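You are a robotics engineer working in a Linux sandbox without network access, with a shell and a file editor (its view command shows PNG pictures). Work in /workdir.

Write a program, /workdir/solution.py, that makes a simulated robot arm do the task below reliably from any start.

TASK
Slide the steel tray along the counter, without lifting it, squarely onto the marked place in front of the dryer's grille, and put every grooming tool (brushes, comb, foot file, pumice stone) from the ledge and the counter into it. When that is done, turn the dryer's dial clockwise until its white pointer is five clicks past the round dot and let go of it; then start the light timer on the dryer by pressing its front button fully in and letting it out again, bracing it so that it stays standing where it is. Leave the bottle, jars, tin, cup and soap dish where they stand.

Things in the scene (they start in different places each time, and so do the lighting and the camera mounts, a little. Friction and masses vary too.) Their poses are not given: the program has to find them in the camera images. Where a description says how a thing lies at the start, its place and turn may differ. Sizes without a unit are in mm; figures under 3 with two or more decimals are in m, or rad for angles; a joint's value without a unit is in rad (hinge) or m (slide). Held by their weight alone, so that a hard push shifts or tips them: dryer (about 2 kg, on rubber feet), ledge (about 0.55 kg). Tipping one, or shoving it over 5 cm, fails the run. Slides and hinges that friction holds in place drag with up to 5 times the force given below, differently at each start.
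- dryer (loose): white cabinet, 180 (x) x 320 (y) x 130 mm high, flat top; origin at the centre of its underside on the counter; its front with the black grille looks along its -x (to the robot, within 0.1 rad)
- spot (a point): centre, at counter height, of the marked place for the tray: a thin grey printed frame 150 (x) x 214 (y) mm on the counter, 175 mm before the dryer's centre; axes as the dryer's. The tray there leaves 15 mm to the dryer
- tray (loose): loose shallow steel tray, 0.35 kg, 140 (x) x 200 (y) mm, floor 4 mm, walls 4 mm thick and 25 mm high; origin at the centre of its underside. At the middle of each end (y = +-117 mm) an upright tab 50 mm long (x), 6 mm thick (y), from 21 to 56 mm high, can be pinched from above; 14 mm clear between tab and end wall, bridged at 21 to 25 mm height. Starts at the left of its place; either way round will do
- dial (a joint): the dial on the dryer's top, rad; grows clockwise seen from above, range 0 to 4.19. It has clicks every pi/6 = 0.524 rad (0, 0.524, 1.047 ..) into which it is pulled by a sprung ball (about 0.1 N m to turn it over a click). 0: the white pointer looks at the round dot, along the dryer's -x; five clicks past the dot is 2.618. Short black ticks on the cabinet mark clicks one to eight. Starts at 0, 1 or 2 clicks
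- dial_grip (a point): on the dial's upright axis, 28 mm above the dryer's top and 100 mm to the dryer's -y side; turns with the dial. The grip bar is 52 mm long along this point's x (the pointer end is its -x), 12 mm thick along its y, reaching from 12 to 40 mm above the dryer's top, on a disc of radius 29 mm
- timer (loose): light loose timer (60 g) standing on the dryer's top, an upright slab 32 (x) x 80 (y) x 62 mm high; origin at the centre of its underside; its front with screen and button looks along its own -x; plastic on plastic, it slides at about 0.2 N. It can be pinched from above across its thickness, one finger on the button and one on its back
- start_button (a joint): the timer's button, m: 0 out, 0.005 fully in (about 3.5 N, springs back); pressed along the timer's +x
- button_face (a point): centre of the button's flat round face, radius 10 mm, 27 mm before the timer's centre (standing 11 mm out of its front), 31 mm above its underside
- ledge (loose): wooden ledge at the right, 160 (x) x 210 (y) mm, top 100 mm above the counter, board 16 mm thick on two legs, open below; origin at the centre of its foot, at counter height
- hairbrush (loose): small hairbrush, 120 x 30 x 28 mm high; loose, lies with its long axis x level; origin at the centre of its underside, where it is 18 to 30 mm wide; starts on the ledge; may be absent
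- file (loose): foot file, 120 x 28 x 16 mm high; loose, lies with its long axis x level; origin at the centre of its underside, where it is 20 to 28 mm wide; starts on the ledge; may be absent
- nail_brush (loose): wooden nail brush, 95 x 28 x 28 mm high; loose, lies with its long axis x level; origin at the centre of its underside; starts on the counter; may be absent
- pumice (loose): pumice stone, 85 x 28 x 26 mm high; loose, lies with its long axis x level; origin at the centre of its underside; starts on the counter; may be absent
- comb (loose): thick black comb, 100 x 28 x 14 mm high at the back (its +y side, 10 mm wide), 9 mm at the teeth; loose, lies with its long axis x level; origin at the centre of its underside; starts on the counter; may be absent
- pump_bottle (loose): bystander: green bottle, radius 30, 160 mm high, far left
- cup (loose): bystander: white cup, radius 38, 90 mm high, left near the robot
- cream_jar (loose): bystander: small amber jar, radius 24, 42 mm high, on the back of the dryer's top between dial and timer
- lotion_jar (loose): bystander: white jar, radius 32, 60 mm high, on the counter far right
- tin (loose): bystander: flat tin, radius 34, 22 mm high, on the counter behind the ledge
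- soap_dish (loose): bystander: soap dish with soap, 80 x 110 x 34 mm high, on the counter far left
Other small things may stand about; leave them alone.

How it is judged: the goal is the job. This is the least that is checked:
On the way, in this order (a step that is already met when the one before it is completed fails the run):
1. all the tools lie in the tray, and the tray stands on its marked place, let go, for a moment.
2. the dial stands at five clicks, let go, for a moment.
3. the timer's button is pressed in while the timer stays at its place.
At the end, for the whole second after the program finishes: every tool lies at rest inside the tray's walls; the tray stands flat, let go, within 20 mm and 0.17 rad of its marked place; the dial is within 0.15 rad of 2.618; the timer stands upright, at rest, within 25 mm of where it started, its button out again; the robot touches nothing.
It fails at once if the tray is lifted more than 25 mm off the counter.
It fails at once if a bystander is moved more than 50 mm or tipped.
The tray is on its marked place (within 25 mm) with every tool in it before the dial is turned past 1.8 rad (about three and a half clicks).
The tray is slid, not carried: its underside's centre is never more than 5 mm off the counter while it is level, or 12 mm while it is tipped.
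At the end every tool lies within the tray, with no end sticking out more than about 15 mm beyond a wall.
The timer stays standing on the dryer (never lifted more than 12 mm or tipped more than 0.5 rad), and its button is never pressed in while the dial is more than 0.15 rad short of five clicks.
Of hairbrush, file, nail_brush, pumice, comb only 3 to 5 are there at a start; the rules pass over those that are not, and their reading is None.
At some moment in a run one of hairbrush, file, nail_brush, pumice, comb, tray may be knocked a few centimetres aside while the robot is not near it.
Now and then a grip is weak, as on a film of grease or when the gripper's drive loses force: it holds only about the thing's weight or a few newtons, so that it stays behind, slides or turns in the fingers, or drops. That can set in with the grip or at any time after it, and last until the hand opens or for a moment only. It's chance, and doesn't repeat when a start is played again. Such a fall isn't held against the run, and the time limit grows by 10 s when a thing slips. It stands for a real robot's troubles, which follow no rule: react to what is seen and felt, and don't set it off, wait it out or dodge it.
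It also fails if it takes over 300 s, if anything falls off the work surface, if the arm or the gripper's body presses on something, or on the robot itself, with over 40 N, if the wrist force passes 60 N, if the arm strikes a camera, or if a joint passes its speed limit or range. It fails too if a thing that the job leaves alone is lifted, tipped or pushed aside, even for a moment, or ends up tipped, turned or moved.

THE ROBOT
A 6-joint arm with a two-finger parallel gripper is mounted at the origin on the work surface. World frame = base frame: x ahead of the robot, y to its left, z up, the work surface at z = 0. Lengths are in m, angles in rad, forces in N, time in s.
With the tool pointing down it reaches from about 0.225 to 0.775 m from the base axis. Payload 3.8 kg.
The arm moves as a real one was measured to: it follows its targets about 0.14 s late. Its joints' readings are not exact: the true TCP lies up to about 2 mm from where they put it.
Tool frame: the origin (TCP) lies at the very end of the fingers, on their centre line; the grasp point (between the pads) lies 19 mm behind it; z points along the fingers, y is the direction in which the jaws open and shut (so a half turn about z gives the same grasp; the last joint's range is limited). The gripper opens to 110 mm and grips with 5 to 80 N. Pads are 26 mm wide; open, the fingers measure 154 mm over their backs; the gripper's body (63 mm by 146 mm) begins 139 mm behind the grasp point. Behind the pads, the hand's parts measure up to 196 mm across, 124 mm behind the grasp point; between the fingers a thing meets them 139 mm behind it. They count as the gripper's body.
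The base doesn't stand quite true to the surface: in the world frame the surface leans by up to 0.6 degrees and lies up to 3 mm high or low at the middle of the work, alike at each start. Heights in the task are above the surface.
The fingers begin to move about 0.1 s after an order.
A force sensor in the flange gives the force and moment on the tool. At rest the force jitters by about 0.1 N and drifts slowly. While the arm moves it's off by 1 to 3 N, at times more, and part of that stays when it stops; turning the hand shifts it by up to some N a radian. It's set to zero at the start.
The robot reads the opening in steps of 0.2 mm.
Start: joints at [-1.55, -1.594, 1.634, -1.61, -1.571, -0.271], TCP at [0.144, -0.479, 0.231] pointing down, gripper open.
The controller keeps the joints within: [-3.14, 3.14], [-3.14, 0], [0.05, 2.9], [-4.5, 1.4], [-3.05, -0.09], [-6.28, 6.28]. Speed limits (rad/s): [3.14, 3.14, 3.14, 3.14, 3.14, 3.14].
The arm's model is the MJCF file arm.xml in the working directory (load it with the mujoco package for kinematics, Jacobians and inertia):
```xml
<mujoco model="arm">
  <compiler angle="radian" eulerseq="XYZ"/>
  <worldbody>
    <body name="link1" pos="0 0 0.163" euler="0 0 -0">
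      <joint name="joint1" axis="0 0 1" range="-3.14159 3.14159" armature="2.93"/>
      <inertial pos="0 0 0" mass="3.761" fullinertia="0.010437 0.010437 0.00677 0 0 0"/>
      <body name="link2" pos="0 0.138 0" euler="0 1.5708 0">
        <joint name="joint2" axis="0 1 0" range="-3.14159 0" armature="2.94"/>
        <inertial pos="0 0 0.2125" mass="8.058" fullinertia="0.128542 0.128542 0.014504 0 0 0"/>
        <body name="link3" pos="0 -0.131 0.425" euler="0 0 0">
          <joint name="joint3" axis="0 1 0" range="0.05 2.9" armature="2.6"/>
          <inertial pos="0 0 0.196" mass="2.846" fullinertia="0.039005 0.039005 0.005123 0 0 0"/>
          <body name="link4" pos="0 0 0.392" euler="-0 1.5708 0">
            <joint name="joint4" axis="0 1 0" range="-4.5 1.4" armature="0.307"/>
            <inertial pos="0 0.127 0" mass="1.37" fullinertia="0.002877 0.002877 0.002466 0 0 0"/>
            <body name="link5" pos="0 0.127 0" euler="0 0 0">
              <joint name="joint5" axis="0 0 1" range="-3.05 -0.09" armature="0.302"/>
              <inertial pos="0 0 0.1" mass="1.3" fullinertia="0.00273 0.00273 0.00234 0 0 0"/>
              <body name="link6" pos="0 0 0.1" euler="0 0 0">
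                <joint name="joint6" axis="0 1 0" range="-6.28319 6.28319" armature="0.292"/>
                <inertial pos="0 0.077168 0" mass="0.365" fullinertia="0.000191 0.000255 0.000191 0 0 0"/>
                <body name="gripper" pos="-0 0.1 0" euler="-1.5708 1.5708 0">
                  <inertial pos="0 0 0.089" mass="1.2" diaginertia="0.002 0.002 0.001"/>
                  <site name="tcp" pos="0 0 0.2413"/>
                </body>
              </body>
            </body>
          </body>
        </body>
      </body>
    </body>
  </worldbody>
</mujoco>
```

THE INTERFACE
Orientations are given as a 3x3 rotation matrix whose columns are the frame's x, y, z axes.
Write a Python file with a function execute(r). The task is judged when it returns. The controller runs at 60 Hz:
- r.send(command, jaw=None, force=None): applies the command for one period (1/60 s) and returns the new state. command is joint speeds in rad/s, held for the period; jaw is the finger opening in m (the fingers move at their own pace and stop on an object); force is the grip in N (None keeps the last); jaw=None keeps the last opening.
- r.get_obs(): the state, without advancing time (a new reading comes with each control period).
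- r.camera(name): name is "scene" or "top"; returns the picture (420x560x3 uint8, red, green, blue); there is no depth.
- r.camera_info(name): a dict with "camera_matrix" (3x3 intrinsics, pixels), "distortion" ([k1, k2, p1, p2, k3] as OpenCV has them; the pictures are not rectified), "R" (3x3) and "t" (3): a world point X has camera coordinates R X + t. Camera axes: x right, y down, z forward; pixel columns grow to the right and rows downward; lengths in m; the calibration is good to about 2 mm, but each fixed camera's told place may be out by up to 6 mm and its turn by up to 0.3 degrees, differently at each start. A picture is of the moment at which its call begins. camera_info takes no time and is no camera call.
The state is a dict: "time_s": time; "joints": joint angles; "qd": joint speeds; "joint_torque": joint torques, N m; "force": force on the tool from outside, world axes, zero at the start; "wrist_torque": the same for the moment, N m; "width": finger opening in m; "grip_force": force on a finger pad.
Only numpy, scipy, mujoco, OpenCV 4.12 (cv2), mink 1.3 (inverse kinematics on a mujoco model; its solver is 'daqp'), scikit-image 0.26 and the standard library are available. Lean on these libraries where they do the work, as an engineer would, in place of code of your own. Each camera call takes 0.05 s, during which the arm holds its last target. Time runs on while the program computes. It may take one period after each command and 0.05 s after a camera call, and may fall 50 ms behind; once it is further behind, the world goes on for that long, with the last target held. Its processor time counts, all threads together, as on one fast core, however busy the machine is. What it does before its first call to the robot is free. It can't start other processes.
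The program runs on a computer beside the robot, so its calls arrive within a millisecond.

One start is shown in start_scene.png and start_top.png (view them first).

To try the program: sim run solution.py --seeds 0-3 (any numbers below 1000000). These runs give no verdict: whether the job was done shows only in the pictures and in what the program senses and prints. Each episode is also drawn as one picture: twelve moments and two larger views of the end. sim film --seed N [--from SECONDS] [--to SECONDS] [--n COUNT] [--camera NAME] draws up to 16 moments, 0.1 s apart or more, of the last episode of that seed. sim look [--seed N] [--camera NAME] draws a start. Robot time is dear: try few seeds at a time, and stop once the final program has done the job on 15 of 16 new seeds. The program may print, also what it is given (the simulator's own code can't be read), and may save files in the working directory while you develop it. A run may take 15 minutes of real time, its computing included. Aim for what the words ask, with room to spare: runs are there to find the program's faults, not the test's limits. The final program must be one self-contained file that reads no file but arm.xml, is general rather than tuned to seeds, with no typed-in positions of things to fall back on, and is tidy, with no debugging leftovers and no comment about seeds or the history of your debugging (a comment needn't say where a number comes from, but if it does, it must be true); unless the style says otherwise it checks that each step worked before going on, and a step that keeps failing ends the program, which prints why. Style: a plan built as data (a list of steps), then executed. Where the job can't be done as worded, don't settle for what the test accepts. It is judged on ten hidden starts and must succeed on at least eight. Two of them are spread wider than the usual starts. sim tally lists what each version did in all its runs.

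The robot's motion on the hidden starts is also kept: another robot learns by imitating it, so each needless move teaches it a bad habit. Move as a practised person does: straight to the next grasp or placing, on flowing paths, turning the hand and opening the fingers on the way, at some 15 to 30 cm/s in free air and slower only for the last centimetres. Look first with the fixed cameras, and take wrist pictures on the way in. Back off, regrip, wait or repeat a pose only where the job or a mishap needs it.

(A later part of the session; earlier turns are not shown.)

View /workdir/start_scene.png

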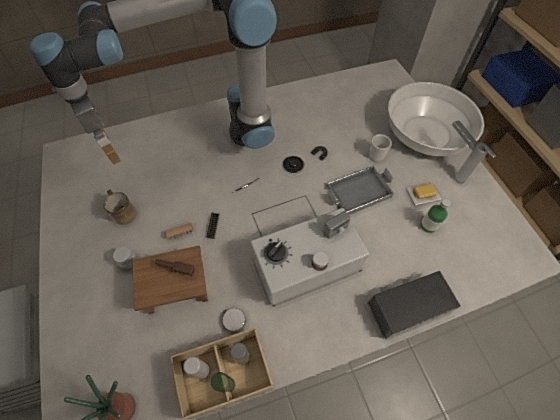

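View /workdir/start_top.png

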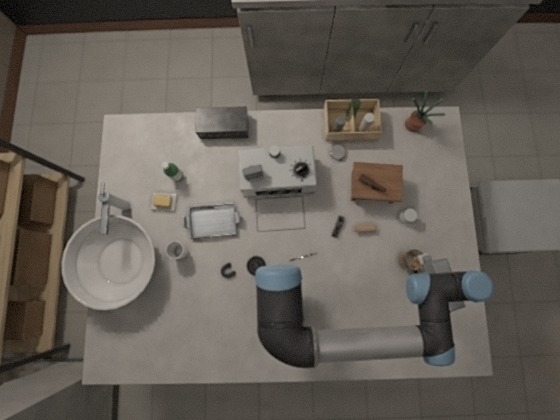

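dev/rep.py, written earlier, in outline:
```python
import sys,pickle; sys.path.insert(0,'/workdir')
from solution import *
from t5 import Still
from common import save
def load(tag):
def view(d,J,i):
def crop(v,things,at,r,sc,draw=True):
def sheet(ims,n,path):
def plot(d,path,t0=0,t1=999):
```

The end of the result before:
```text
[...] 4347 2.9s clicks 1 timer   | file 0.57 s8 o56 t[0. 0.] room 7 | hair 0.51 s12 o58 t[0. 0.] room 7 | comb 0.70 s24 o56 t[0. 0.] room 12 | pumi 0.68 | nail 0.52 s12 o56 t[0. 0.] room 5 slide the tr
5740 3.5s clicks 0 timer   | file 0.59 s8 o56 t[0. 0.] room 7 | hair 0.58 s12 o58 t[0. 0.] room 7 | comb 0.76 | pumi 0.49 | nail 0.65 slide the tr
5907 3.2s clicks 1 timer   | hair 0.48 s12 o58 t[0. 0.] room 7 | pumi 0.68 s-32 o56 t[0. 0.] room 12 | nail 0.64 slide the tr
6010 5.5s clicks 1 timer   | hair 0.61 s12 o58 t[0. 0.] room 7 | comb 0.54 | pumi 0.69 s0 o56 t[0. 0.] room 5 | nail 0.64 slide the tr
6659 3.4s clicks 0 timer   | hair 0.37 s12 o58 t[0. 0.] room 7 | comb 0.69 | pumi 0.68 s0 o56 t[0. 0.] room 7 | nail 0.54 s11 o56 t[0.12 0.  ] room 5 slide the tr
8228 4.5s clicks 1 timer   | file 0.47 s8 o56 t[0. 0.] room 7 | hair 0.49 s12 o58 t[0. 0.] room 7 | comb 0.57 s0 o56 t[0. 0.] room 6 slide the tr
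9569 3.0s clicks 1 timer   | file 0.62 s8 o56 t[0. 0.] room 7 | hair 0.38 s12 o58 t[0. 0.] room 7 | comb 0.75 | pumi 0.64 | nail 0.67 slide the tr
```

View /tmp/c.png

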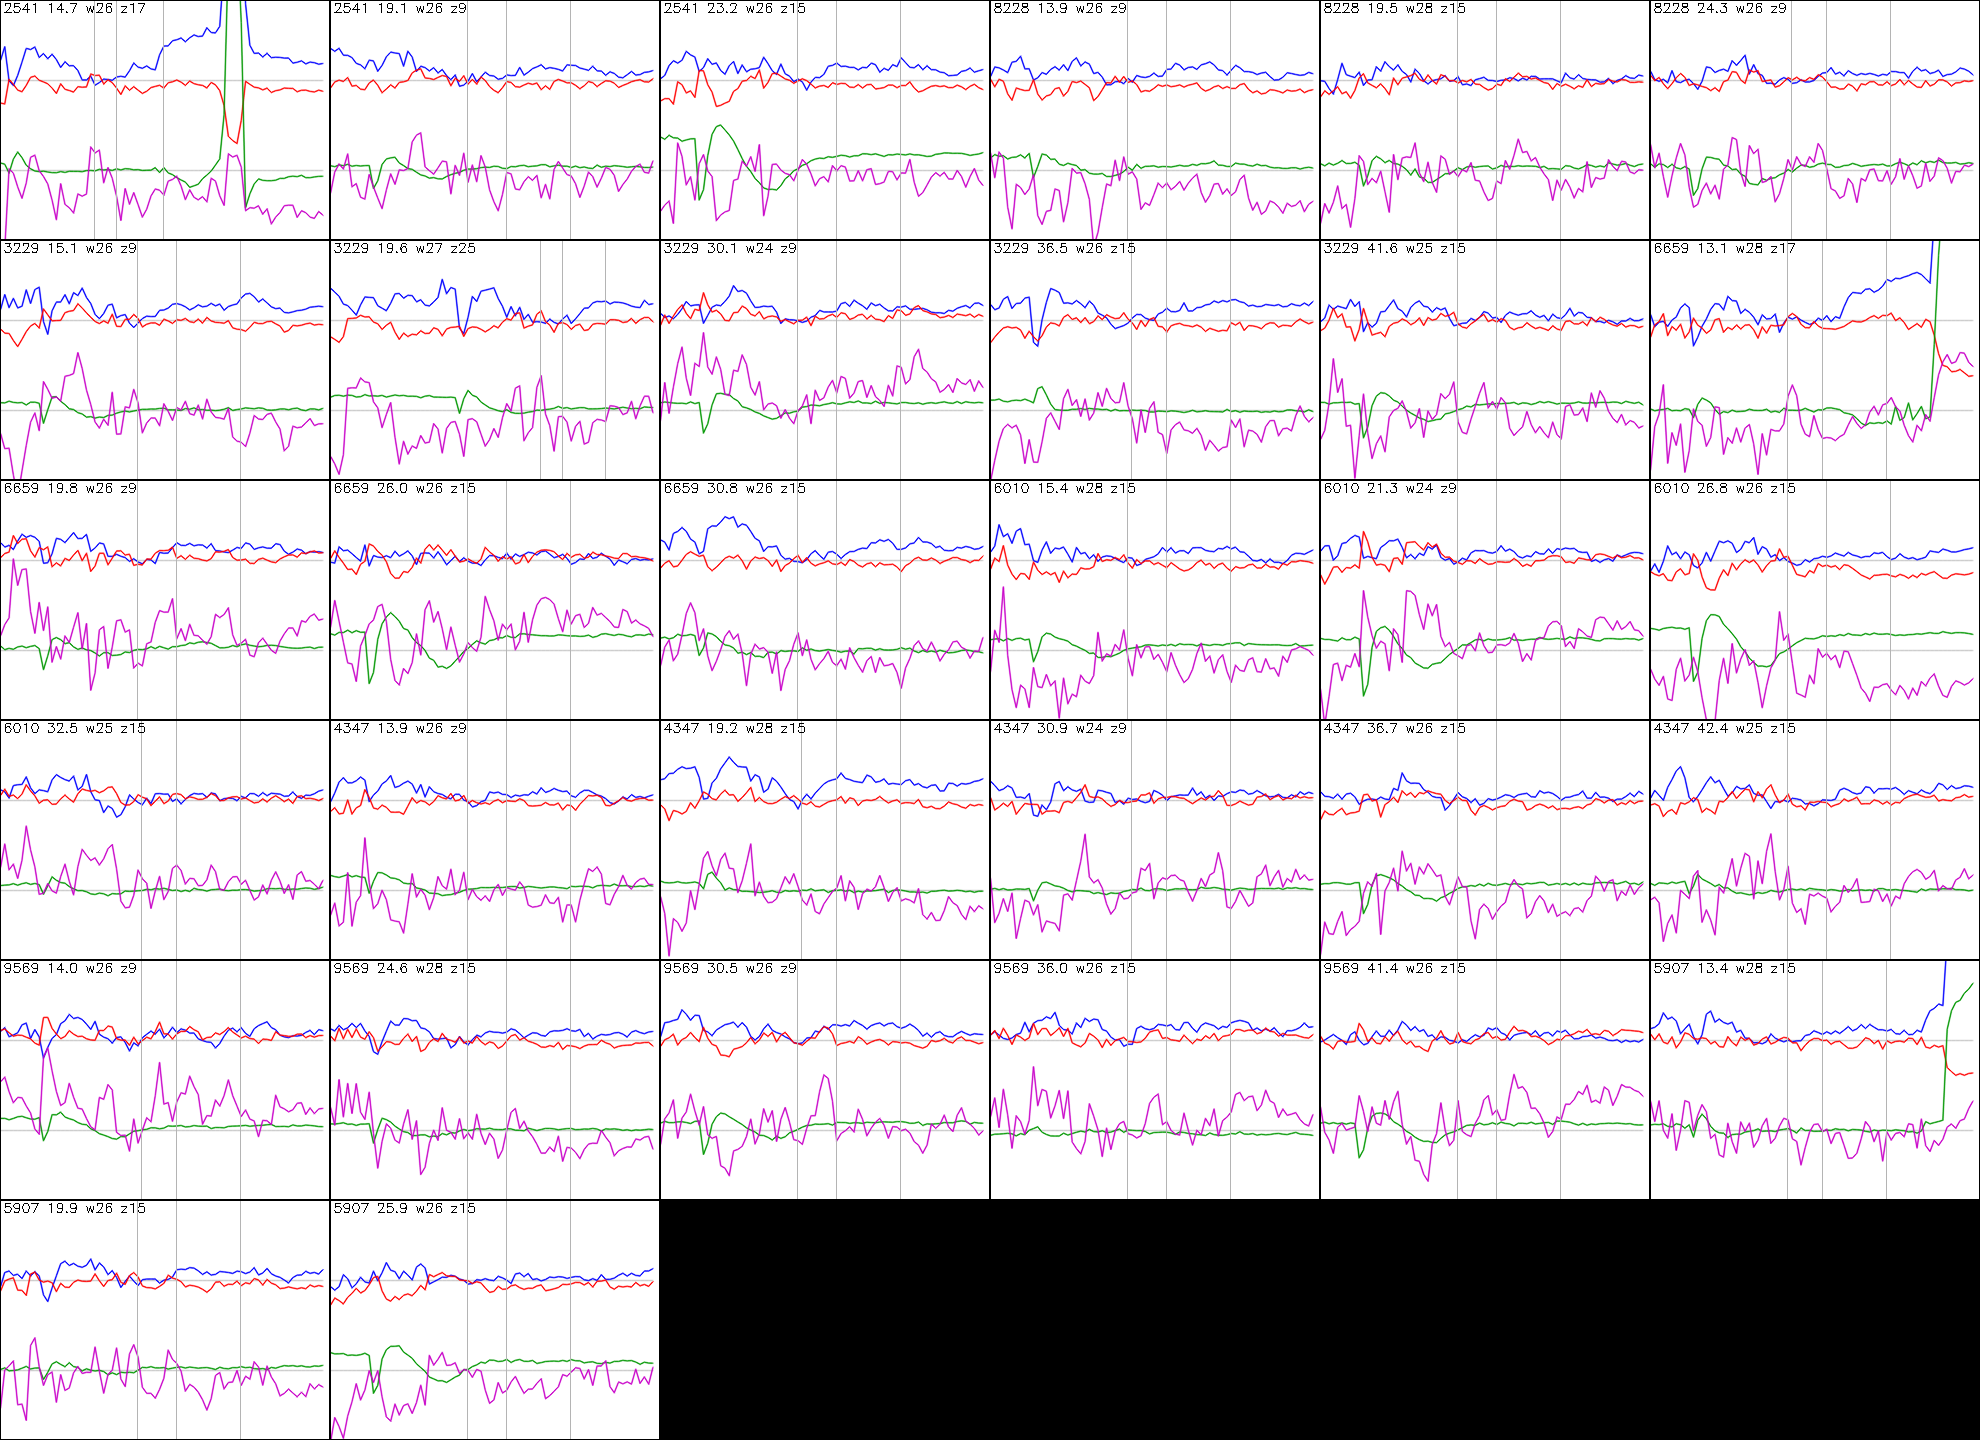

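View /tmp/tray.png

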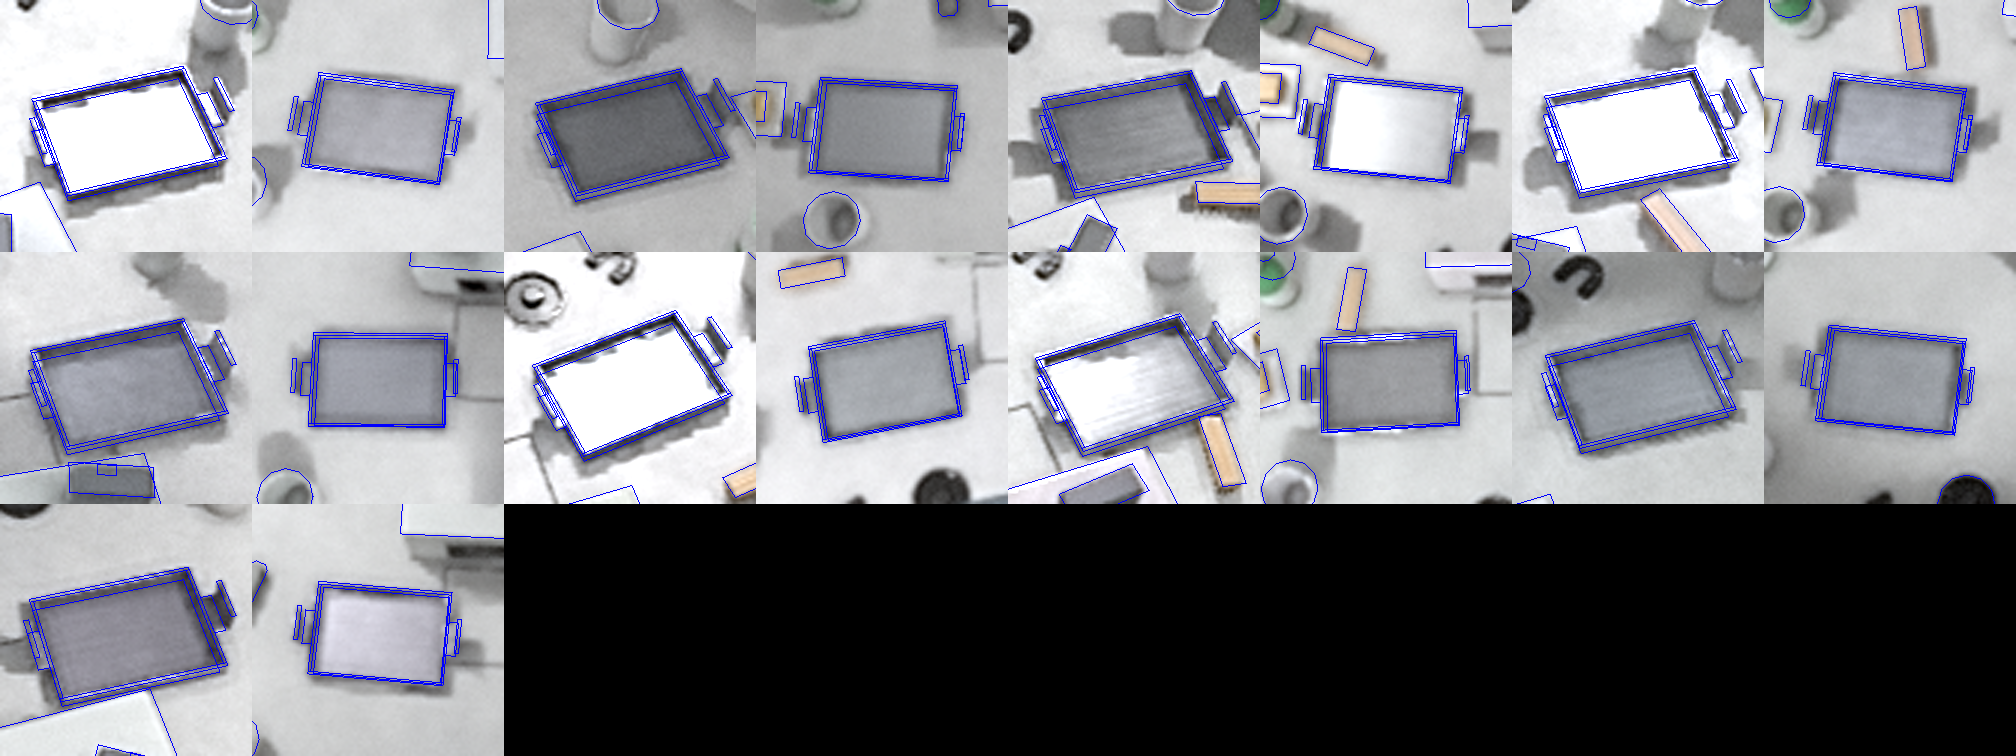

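```bash
cd /workdir && export OPENBLAS_NUM_THREADS=1 OMP_NUM_THREADS=1; cat > dev/tr.py <<'E'
from rep import *
ims=[]
for tag in sys.argv[1:]:
    d,J=load(tag); S=J.scene; cs=[c for c in d['calls'] if c['name']=='tray']
    c2=[c for c in cs if c['nv']==2][1]
    for c,idx in((cs[0],(0,2)),(c2,(c2['pic']-2,c2['pic']-1))):
        S.things={k:Thing(k,p,z) for k,(p,z) in c['things'].items()}; V=[view(d,J,i) for i in idx]; t=S['tray']; s='%s %s '%(tag,t.pose.round(3))
        for vs in(V,V[:1],V[1:]):
            r=S.refine(t,vs,6,[(0,0,0),(.005,0,0),(-.005,0,0)]); s+=' | %.2f %s'%(r.share,((r.thing.pose-t.pose)*1000).round(1)) if r else ' | -'
        print(s)
    ims+=[crop(V[1],[],t.origin,36,6),crop(V[1],[t],t.origin,36,6)]
sheet(ims,4,'/tmp/c.png')
E
python dev/tr.py 2541 8228 3229 6659 6010 4347 9569 5907
```

View /tmp/c.png

```text
2541 [0.47  0.272 3.032]  | 0.61 [ 1.6 -0.6  0.2] | 0.63 [1.6 0.1 3.1] | 0.58 [-3.2  0.1  7.1]
2541 [ 0.468 -0.053  3.163]  | 0.31 [15.7  3.3  8. ] | 0.27 [17.2  5.  11.2] | 0.45 [ 5.8  1.  -1.3]
8228 [0.398 0.239 3.065]  | 0.60 [0.2 0.1 1.2] | 0.60 [ 1.9 -0.2  0. ] | 0.64 [-3.7  1.  -1. ]
8228 [ 0.464 -0.105  3.109]  | 0.34 [-3.7  0.1  9.8] | 0.40 [ 1.2 -5.3 -9.8] | 0.34 [-5.6  0.2 10. ]
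3229 [0.446 0.363 3.095]  | 0.72 [-0.1 -0.2  0.3] | 0.76 [0.4 0.1 0.3] | 0.63 [-0.7 -1.1 -0.5]
3229 [0.525 0.039 3.193]  | 0.47 [  2.3   1.6 -21.1] | 0.51 [  3.2   1.4 -24.4] | 0.44 [  0.3   0.4 -14.2]
6659 [0.434 0.277 0.046]  | 0.34 [ 1.7 -0.3  3.3] | 0.24 [ 0.5 -0.3 -4.3] | 0.52 [ 4.2  0.4 18.5]
6659 [0.493 0.049 0.019]  | 0.36 [  1.3   0.  -16.1] | 0.33 [  0.9  -0.2 -20.6] | 0.45 [-5.5 -0.8 -3.8]
6010 [0.397 0.19  0.088]  | 0.64 [ 0.6  0.  -0.1] | 0.62 [ 0.9  0.3 -2.8] | 0.69 [-3.  -2.   1.6]
6010 [ 0.486 -0.055 -0.026]  | 0.38 [  1.6  -0.  -15.4] | 0.30 [  4.5  -0.7 -16.1] | 0.58 [ -3.    0.6 -17.3]
4347 [0.41  0.329 3.039]  | 0.49 [0. 0. 0.] | 0.60 [0.5 0.2 3.1] | 0.37 [-0.3 -0.2 -8.8]
4347 [0.457 0.034 3.201]  | 0.56 [ -0.6  -2.  -21.5] | 0.65 [  0.9  -2.5 -19.4] | 0.46 [ -2.2  -0.4 -21.9]
9569 [0.472 0.169 3.069]  | 0.58 [0.4 0.3 0.3] | 0.67 [1.  0.2 2. ] | 0.48 [-3.8  0.3 -0.7]
9569 [ 0.505 -0.025  3.111]  | 0.48 [  1.5  -2.9 -14.7] | 0.67 [  2.4  -2.  -10.5] | 0.28 [-4.8 -5.8 -3.7]
5907 [0.473 0.25  3.11 ]  | 0.55 [-0.   0.1  0.7] | 0.52 [-0.6 -0.4  1.6] | 0.61 [0. 0. 0.]
5907 [0.514 0.038 3.042]  | 0.31 [ 0.6 -1.5 -6.8] | 0.29 [  1.3  -1.7 -15.8] | 0.40 [-6.  -2.9 38. ]
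```

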